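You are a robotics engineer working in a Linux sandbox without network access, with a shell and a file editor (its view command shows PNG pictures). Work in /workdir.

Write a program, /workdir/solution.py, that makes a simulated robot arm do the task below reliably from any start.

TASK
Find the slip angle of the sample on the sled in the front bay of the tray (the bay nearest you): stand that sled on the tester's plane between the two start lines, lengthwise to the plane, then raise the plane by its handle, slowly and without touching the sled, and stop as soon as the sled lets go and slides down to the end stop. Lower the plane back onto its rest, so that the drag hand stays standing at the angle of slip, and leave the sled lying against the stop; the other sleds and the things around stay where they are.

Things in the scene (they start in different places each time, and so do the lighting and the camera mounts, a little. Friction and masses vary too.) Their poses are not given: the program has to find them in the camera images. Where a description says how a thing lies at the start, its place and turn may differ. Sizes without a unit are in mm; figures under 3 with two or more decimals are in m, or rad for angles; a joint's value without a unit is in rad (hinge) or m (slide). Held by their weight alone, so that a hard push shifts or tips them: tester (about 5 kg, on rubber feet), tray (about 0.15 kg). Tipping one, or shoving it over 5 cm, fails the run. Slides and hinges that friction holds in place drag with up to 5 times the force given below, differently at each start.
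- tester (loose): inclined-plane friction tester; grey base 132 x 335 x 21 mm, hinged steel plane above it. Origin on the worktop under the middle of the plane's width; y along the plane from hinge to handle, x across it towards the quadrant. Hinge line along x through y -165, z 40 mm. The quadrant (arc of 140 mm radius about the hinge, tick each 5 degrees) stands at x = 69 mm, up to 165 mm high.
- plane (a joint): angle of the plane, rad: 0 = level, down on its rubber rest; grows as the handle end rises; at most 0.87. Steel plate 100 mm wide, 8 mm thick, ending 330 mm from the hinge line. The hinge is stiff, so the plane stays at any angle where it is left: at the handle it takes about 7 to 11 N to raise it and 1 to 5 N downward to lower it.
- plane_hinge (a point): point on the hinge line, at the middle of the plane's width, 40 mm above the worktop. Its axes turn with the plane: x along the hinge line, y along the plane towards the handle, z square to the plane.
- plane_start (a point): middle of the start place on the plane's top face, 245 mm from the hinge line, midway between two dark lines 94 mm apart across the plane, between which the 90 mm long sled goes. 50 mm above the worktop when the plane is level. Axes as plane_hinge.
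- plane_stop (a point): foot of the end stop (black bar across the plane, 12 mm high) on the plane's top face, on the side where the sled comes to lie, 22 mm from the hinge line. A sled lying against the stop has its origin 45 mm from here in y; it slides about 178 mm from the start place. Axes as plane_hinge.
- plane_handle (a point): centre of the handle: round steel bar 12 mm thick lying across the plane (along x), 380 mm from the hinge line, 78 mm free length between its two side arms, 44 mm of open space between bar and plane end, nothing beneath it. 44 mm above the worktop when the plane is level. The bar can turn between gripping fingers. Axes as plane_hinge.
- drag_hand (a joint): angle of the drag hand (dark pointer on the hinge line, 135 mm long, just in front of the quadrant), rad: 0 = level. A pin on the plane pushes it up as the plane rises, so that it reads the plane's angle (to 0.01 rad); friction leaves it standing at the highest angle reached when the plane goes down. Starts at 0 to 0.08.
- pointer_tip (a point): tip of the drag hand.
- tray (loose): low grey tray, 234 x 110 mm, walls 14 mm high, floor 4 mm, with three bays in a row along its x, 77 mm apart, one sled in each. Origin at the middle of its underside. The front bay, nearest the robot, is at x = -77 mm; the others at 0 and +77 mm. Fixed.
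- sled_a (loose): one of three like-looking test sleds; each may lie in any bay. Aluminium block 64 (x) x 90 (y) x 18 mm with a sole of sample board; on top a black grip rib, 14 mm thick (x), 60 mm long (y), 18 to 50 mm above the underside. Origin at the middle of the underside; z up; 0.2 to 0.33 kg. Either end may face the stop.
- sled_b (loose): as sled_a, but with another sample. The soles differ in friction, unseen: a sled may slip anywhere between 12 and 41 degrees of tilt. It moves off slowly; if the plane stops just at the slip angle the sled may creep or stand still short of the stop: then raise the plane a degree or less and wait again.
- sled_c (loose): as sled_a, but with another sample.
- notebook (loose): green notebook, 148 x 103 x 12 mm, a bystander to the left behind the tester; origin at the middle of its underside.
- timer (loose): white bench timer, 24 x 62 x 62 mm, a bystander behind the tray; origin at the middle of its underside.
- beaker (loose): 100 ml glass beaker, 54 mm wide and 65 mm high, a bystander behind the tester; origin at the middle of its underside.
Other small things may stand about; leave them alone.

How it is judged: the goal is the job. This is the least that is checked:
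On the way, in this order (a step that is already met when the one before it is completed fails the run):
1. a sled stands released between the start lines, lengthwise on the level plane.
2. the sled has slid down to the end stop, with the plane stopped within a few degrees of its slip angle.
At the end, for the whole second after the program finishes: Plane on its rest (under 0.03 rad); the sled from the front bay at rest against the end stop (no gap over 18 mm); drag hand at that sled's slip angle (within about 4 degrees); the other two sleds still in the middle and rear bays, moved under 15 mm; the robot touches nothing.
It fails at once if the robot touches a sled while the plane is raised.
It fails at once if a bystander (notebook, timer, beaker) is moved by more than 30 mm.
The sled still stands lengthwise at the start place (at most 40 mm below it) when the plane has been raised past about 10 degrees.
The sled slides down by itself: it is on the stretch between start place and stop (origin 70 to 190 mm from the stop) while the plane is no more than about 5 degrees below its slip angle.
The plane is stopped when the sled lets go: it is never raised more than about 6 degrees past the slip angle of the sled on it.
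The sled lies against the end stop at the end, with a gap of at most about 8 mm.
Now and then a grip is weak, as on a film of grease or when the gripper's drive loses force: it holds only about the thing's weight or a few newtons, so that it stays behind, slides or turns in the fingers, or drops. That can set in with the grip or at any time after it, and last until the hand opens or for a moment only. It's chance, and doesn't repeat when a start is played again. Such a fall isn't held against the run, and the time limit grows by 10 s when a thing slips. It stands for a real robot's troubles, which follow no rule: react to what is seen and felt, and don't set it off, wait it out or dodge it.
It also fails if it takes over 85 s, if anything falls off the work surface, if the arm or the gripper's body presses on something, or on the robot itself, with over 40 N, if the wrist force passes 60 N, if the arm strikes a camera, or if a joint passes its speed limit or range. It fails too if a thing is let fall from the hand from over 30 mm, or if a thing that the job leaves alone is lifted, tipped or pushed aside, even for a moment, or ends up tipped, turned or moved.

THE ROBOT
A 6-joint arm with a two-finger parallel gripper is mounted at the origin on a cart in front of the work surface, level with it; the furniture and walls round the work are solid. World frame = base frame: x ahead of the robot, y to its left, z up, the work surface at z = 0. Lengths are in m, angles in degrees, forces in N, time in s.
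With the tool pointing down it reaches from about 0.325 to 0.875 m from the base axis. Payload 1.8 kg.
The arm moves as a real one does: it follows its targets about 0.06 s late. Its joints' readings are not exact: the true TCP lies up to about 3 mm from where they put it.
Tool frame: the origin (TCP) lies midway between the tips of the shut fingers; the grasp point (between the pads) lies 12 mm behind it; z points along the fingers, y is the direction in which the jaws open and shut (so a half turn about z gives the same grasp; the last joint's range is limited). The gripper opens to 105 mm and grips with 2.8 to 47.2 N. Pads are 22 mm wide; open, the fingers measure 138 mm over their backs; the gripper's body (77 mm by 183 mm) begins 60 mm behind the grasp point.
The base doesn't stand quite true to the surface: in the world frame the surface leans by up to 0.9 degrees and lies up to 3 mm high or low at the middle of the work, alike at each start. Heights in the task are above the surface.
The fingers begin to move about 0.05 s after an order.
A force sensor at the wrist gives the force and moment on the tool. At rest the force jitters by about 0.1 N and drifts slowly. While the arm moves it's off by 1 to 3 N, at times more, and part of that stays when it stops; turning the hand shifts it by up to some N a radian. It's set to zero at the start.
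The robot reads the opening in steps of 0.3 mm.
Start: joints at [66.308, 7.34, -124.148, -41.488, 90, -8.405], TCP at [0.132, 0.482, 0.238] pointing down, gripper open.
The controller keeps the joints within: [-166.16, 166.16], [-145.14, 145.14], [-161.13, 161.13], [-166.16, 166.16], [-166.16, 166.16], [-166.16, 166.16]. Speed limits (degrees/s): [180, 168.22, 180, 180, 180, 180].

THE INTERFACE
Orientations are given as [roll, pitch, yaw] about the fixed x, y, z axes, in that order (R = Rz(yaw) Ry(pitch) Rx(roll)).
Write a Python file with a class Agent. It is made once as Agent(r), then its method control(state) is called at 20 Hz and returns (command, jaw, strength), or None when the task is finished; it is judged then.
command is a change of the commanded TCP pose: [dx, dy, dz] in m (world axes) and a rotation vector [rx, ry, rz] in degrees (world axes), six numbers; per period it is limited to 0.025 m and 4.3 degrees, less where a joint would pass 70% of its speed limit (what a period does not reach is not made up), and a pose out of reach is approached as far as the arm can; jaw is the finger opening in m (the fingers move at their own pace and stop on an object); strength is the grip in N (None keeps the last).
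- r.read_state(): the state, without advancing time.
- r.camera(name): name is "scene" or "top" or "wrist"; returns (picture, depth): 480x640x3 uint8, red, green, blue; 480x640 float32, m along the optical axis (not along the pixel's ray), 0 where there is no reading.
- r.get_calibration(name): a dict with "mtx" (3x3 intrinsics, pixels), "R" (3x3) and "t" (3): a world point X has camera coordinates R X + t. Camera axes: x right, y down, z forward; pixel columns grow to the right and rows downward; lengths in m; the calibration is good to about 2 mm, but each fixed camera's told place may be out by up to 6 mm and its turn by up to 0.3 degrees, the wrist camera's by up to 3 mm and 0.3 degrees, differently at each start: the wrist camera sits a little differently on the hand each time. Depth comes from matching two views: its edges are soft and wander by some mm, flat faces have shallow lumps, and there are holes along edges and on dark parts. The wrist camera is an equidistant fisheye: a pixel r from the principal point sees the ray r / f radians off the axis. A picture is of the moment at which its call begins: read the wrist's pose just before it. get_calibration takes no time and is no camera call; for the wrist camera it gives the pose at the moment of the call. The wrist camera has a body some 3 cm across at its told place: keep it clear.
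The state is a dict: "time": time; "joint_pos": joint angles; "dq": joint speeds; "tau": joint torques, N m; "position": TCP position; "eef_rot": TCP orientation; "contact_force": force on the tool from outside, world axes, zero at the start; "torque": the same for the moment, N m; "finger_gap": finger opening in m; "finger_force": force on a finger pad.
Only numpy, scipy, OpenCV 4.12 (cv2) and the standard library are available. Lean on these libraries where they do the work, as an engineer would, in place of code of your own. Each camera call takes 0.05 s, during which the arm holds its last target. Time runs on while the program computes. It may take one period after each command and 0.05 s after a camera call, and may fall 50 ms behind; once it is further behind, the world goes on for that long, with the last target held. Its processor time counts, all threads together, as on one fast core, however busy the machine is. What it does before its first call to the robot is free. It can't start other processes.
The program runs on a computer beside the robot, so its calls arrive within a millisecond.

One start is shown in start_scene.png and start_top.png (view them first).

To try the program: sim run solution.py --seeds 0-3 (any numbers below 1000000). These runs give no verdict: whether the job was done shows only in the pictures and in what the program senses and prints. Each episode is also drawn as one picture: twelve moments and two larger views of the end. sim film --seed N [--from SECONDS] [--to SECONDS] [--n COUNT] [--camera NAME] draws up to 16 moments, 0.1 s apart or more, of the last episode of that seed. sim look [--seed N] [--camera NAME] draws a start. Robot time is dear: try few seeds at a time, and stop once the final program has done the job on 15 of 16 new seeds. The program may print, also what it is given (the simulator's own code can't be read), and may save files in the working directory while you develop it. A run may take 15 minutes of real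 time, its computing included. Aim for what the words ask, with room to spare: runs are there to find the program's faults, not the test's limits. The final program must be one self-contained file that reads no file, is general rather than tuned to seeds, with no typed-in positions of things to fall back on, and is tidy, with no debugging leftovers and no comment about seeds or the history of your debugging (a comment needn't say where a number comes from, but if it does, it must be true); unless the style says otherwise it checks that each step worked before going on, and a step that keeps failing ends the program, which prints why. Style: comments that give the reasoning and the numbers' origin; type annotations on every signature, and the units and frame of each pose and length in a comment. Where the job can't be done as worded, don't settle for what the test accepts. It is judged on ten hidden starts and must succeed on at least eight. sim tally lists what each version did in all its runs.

View /workdir/start_scene.png

View /workdir/start_top.png

```bash
cd /workdir; ls -la; sim --help; sim run --help; sim look --help; sim film --help; nproc; python3 -V
```

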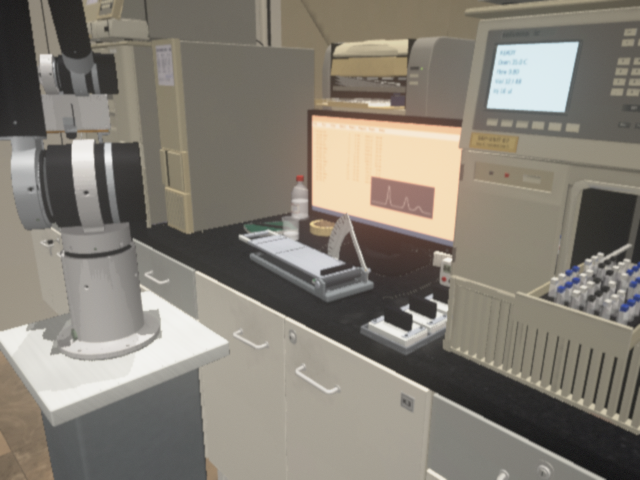

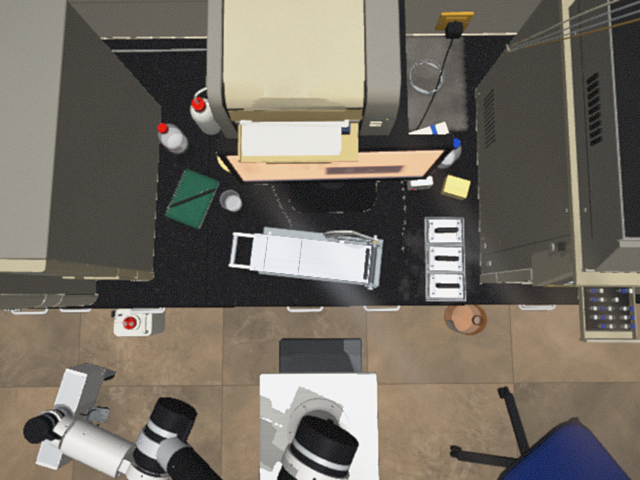

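```text
total 896
drwxr-xr-x  3 agent agent   4096 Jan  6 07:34 .
drwxr-xr-x 23 root  root    4096 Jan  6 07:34 ..
drwxr-xr-x  2 agent agent   4096 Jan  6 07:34 pics
-rw-r--r--  1 agent agent 376807 Jan  1  1970 start_scene.png
-rw-r--r--  1 agent agent 527339 Jan  1  1970 start_top.png
usage: sim [-h] {run,look,film,tally} ...

positional arguments:
  {run,look,film,tally}

options:
  -h, --help            show this help message and exit
usage: sim run [-h] [--seeds SEEDS] [--film] program

positional arguments:
  program

options:
  -h, --help     show this help message and exit
  --seeds SEEDS
  --film
usage: sim look [-h] [--seed SEED] [--camera CAMERA]

options:
  -h, --help       show this help message and exit
  --seed SEED
  --camera CAMERA
usage: sim film [-h] [--seed SEED] [--from START] [--to STOP] [--n N]
                [--camera CAMERA]

options:
  -h, --help       show this help message and exit
  --seed SEED
  --from START
  --to STOP
  --n N
  --camera CAMERA
4
Python 3.13.15
```

```bash
cd /workdir; mkdir -p d; cat > cap.py <<'E'
import numpy as np, pickle, time, glob
class Agent:
    def __init__(s,r):
        s.r=r
        d={'state':r.read_state()}
        for n in ['scene','top','wrist']:
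            d[n]=(r.get_calibration(n),)+tuple(r.camera(n))
        k=len(glob.glob('/workdir/d/cap*.pkl'))
        pickle.dump(d,open(f'/workdir/d/cap{k}.pkl','wb'))
        if k==0:
            print(d['state'])
            for n in ['scene','top','wrist']: print(n,d[n][0])
    def control(s,st): return None
E
sim run cap.py --seeds 0-5; ls d pics; python3 -c "import matplotlib, scipy, cv2; print('ok')"
```

```text
seed 0: ran (1.45 s)
  peaks (forces smoothed over 0.04 s; joint_speed as a share of its limit): {'wrist_N': 0.01, 'joint_speed': 0.0}
seed 1: ran (1.45 s)
  peaks (forces smoothed over 0.04 s; joint_speed as a share of its limit): {'wrist_N': 0.01, 'joint_speed': 0.0}
  printed:
    {'time': 0.0, 'joint_pos': array([  66.30819139,    7.37962875, -124.21147175,  -41.46741816,
             89.99993919,   -8.40525605]), 'dq': array([-0.02267009,  0.01913851, -0.09002779, -0.02614656,  0.12574441,
            0.0826715 ]), 'tau': array([ 1.24047592e-01, -2.52128012e+01,  1.27769420e+01, -3.30095606e+00,
            1.66311679e-02,  6.53161259e-03]), 'position': array([0.13157888, 0.48178463, 0.23758399]), 'eef_rot': array([-1.79981981e+02,  1.22362739e-01,  7.47134667e+01]), 'contact_force': array([0., 0., 0.]), 'torque': array([0.01180888, 0.00787213, 0.00444972]), 'finger_force': 0.0, 'finger_gap': 0.105362}
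    scene {'mtx': array([[511.82088645,   0.        , 329.48994219],
           [  0.        , 511.82088645, 245.03027362],
           [  0.        ,   0.        ,   1.        ]]), 'R': array([[ 0.72306311, -0.69071135,  0.00987798],
           [-0.2033302 , -0.22647652, -0.9525572 ],
           [ 0.6601792 ,  0.68675048, -0.30419929]]), 't': array([-0.39562914,  0.16784112,  0.9119453 ])}
    top {'mtx': array([[493.62489134,   0.        , 321.45419948],
           [  0.        , 493.62489134, 232.4784597 ],
           [  0.        ,   0.        ,   1.        ]]), 'R': array([[-0.01927465, -0.99966005,  0.01755751],
           [-0.99334198,  0.01715202, -0.11391888],
           [ 0.11357901, -0.01963636, -0.9933349 ]]), 't': array([0.00894557, 0.51851059, 1.30669338])}
    wrist {'mtx': array([[395.94589681,   0.        , 323.60589389],
           [  0.        , 395.94589681, 234.62536497],
           [  0.        ,   0.        ,   1.        ]]), 'R': array([[ 9.64654236e-01, -2.63518888e-01, -3.58234233e-05],
           [-2.54978297e-01, -9.33424309e-01,  2.52398748e-01],
           [-6.65452760e-02, -2.43468387e-01, -9.67623310e-01]]), 't': array([0.00862859, 0.45062635, 0.52163659])}
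seed 2: ran (1.45 s)
  peaks (forces smoothed over 0.04 s; joint_speed as a share of its limit): {'wrist_N': 0.01, 'joint_speed': 0.0}
seed 3: ran (1.45 s)
  peaks (forces smoothed over 0.04 s; joint_speed as a share of its limit): {'wrist_N': 0.01, 'joint_speed': 0.0}
seed 4: ran (1.45 s)
  peaks (forces smoothed over 0.04 s; joint_speed as a share of its limit): {'wrist_N': 0.01, 'joint_speed': 0.0}
seed 5: ran (1.45 s)
  peaks (forces smoothed over 0.04 s; joint_speed as a share of its limit): {'wrist_N': 0.01, 'joint_speed': 0.0}
6 run
d:
cap0.pkl
cap1.pkl
cap2.pkl
cap3.pkl
cap4.pkl
cap5.pkl

pics:
Traceback (most recent call last):
  File "<string>", line 1, in <module>
    import matplotlib, scipy, cv2; print('ok')
    ^^^^^^^^^^^^^^^^^^^^^^^^^^^^^
ModuleNotFoundError: No module named 'matplotlib'
```

```bash
cd /workdir; cat > v.py <<'E'
import numpy as np,cv2,pickle
def cloud(cal,dep):
    K=cal['mtx'];v,u=np.mgrid[:480,:640]
    P=np.stack([(u-K[0,2])/K[0,0]*dep,(v-K[1,2])/K[0,0]*dep,dep],-1)
    return (P-cal['t'])@cal['R']
rows=[]
for k in range(6):
    d=pickle.load(open(f'd/cap{k}.pkl','rb'))
    cal,im,dep=d['top'];X=cloud(cal,dep)
    print(-cal['R'].T@cal['t'], -d['scene'][0]['R'].T@d['scene'][0]['t'])
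    h=cv2.applyColorMap(np.clip((X[...,2]+.02)/.1*255,0,255).astype(np.uint8),cv2.COLORMAP_JET);h[dep==0]=0
    s=np.s_[150:330,140:510]
    rows.append(cv2.resize(np.hstack([im[s][...,::-1],h[s]]),None,fx=2,fy=2,interpolation=cv2.INTER_CUBIC))
cv2.imwrite('d/a.png',np.vstack(rows[:3]));cv2.imwrite('d/b.png',np.vstack(rows[3:]))
cv2.imwrite('d/c.png',np.hstack([d['wrist'][1][...,::-1],d['scene'][1][...,::-1]]))
from scipy.spatial.transform import Rotation as R
for k in range(6):
    d=pickle.load(open(f'd/cap{k}.pkl','rb'))
    Rt=R.from_euler('xyz',d['state']['eef_rot'],degrees=True).as_matrix();c=d['wrist'][0]
    print(Rt.T@(-c['R'].T@c['t']-d['state']['position']),(Rt.T@c['R'].T).round(3).tolist(),d['state']['joint_pos'],d['state']['position'])
E
python3 v.py
```

View /workdir/d/a.png

View /workdir/d/b.png

View /workdir/d/c.png

```text
[0.36681782 0.02570772 1.35689522] [-0.28185531 -0.86153233  0.44119939]
[0.36701604 0.03645627 1.36123943] [-0.29801139 -0.87995125  0.43867832]
[0.35292258 0.01856235 1.38578056] [-0.30272602 -0.88013855  0.44724654]
[0.36820204 0.0180701  1.38079186] [-0.29319744 -0.86840707  0.45141209]
[0.34327334 0.02444758 1.38338415] [-0.29111504 -0.85227695  0.43962193]
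[0.36902749 0.02387001 1.35352954] [-0.28677536 -0.85744752  0.46277444]
[ 0.06793893 -0.00864067 -0.15356925] [[0.0, -0.968, -0.25], [1.0, 0.0, 0.0], [-0.0, -0.25, 0.968]] [  66.30819139    7.37962875 -124.21147175  -41.46741816   89.99993919
   -8.40525605] [0.13157888 0.48178463 0.23758399]
[ 0.06793821 -0.00864084 -0.15356763] [[0.0, -0.968, -0.25], [1.0, 0.0, 0.0], [-0.0, -0.25, 0.968]] [  66.3080157     7.37946773 -124.21122673  -41.46724328   89.99988956
   -8.40572077] [0.13158104 0.48178533 0.23758666]
[ 0.06793969 -0.00864088 -0.15356726] [[0.0, -0.968, -0.25], [1.0, 0.0, 0.0], [-0.0, -0.25, 0.968]] [  66.30842788    7.37963476 -124.21135875  -41.46725966   89.99974804
   -8.40511509] [0.13157765 0.4817851  0.23758425]
[ 0.06794004 -0.0086394  -0.15357068] [[0.0, -0.968, -0.25], [1.0, 0.0, 0.0], [-0.0, -0.25, 0.968]] [  66.30825748    7.37960315 -124.21153423  -41.46727963   90.00017566
   -8.40534862] [0.13157711 0.48178424 0.23758324]
[ 0.06794026 -0.0086408  -0.15356572] [[0.0, -0.968, -0.25], [1.0, 0.0, 0.0], [-0.0, -0.25, 0.968]] [  66.30827071    7.37944985 -124.21145405  -41.46754756   90.00000922
   -8.40558137] [0.13157827 0.4817856  0.23758613]
[ 0.06793841 -0.00863989 -0.15357003] [[0.0, -0.968, -0.25], [1.0, 0.0, 0.0], [-0.0, -0.25, 0.968]] [  66.3082328     7.37963615 -124.21140836  -41.46713875   89.99997584
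   -8.4053606 ] [0.13157817 0.48178424 0.23758343]
```

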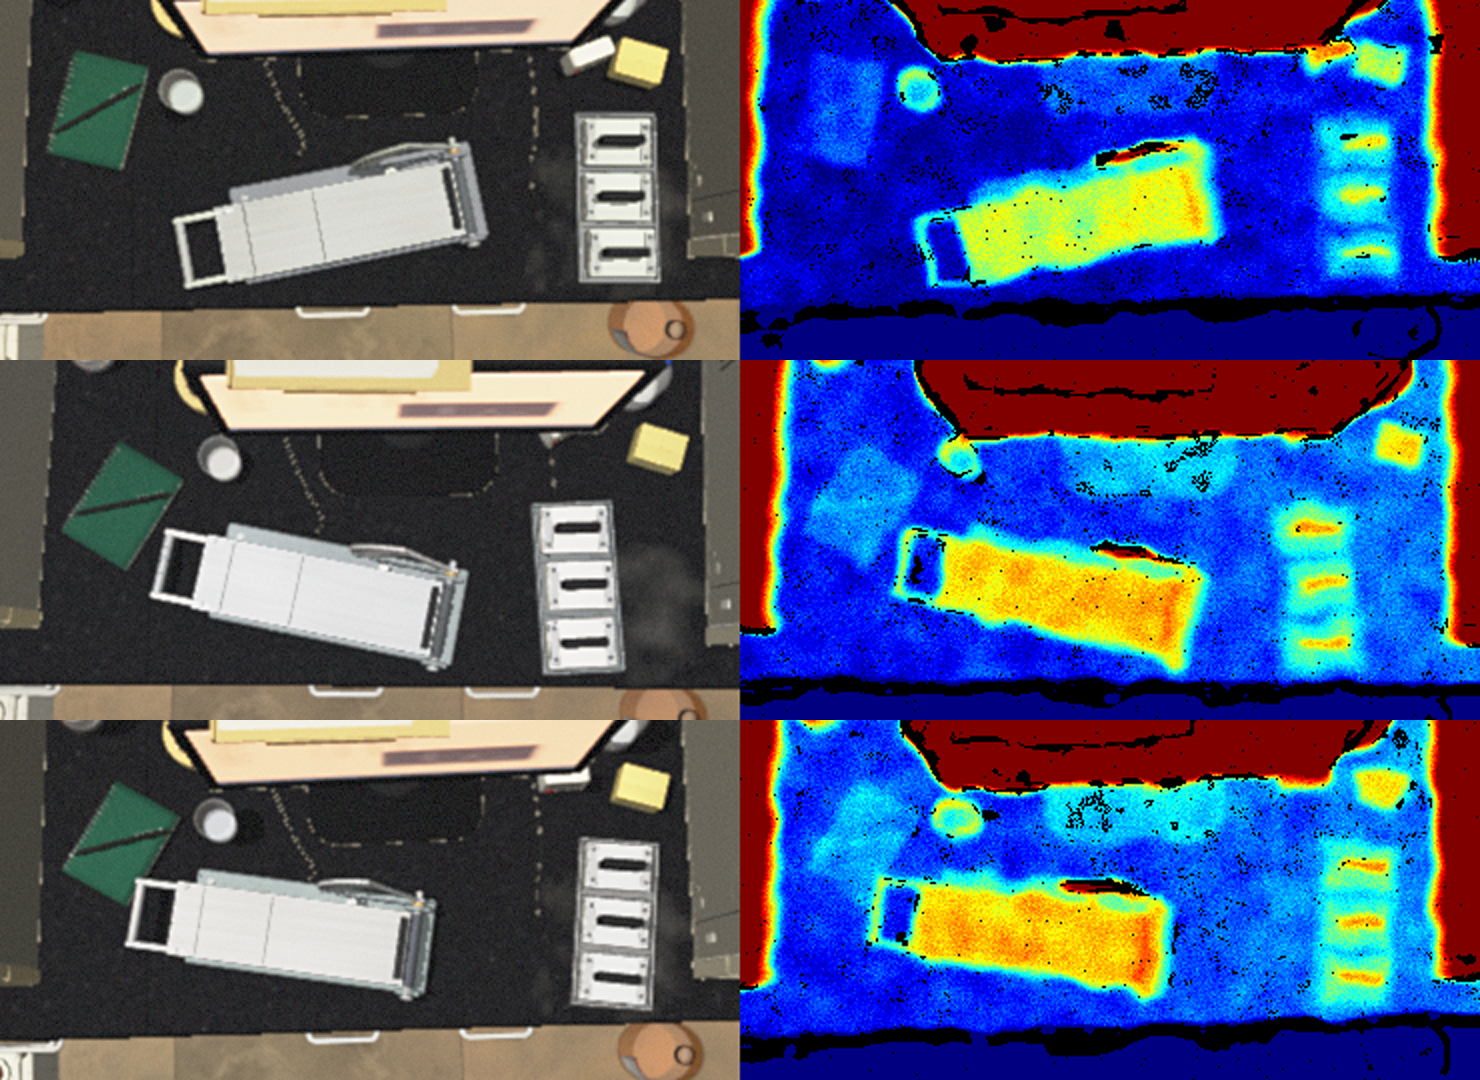

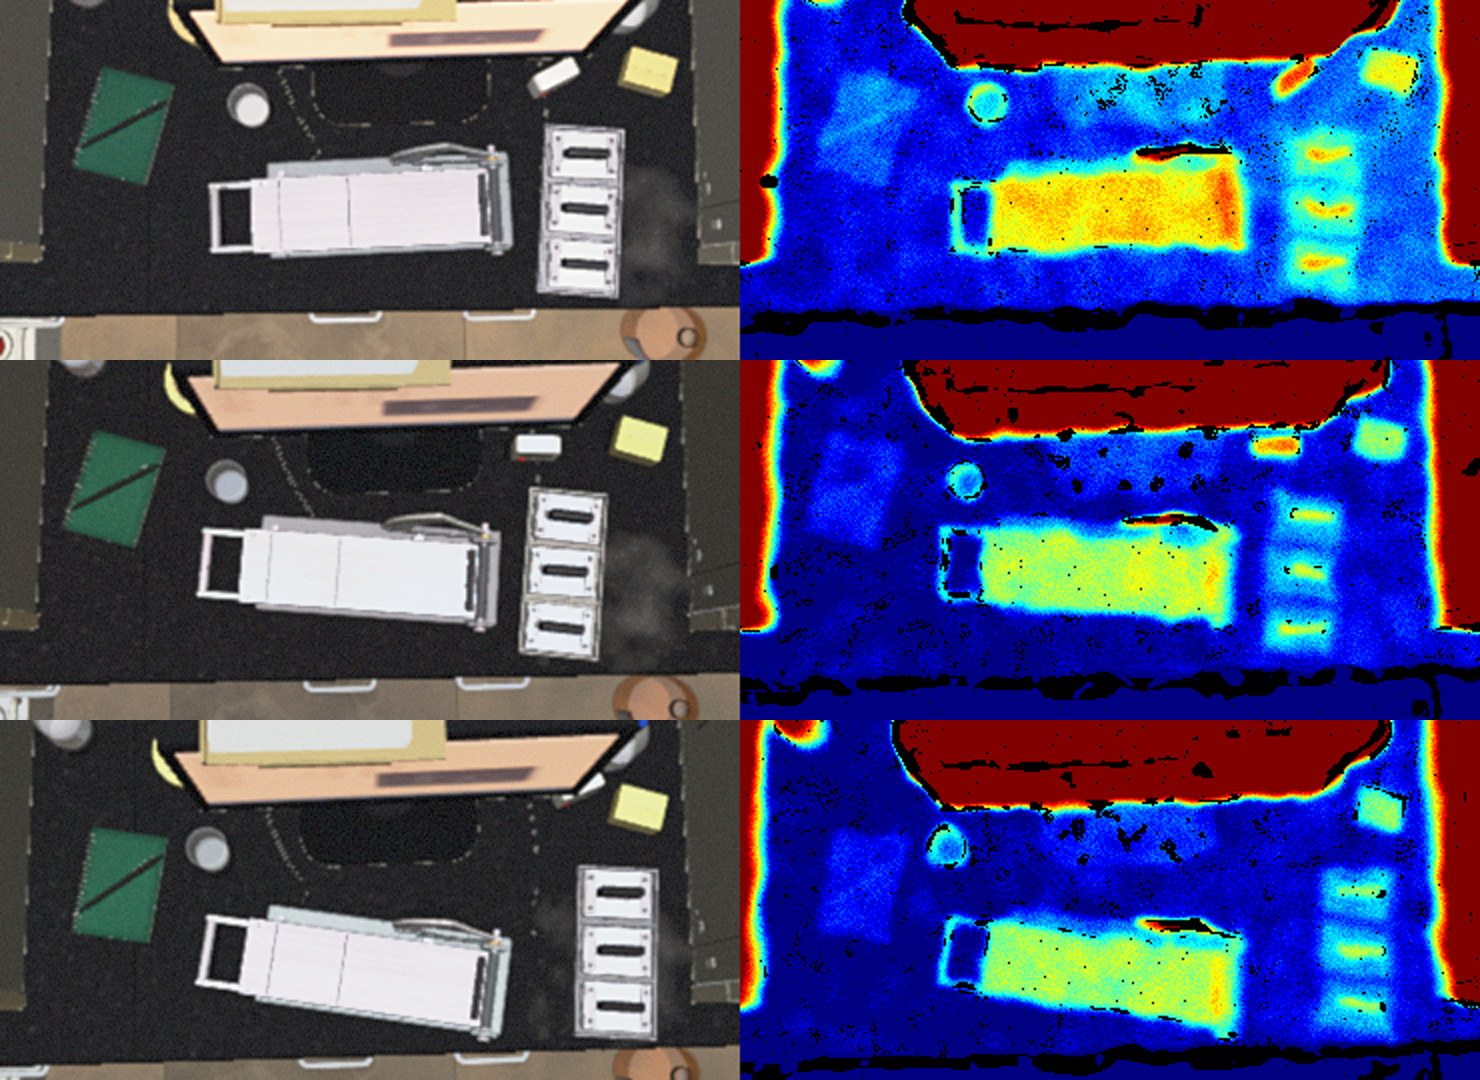

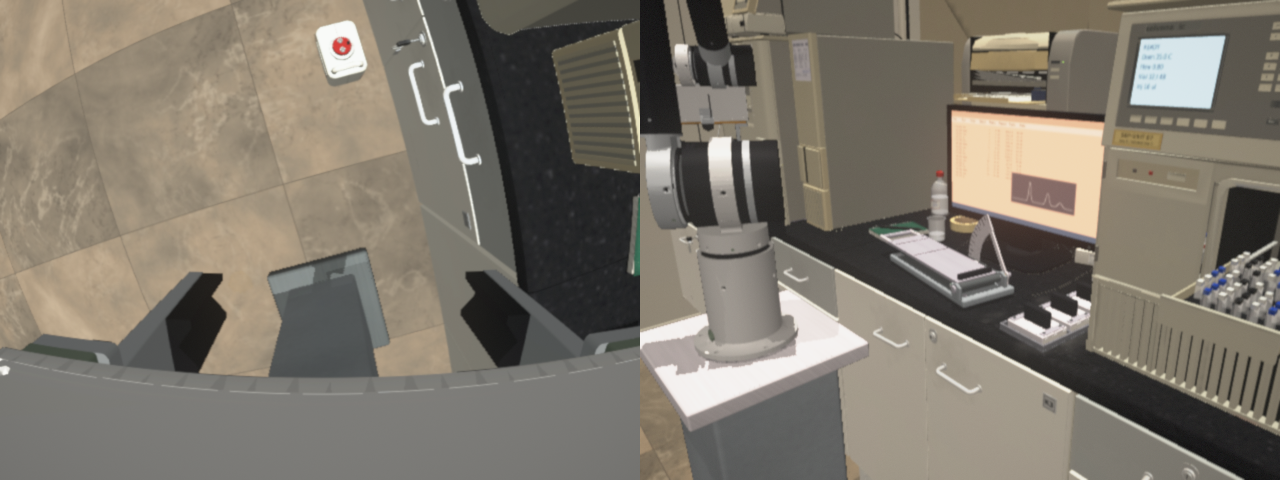

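```bash
cd /workdir; cat > v2.py <<'E'
import numpy as np,cv2,pickle
from v import cloud
H=np.full((500,800),-1.)
for k in range(6):
  d=pickle.load(open(f'd/cap{k}.pkl','rb'))
  for n in ['top','scene']:
    cal,im,dep=d[n];X=cloud(cal,dep)
    g=cv2.morphologyEx(dep,cv2.MORPH_GRADIENT,np.ones((3,3)))
    X=X[(dep>0)&(g<.04)]
    i=((0.9-X[:,0])*500).astype(int);j=((0.8-X[:,1])*500).astype(int)
    m=(i>=0)&(i<500)&(j>=0)&(j<800)
    np.maximum.at(H,(i[m],j[m]),X[m,2])
h=cv2.applyColorMap(np.clip(H/.8*255,0,255).astype(np.uint8),cv2.COLORMAP_JET);h[H<-.05]=0
h=cv2.resize(h,None,fx=2,fy=2,interpolation=0)
for x in np.arange(0,.9,.1):
    cv2.line(h,(0,int((.9-x)*1000)),(1600,int((.9-x)*1000)),(200,200,200));cv2.putText(h,f'{x:.1f}',(0,int((.9-x)*1000)),0,.6,(255,255,255))
for y in np.arange(-.7,.8,.1):
    cv2.line(h,(int((.8-y)*1000),0),(int((.8-y)*1000),1000),(200,200,200));cv2.putText(h,f'{y:.1f}',(int((.8-y)*1000),990),0,.6,(255,255,255))
cv2.imwrite('d/a.png',h)
E
python3 v2.py >/dev/null
```

View /workdir/d/a.png

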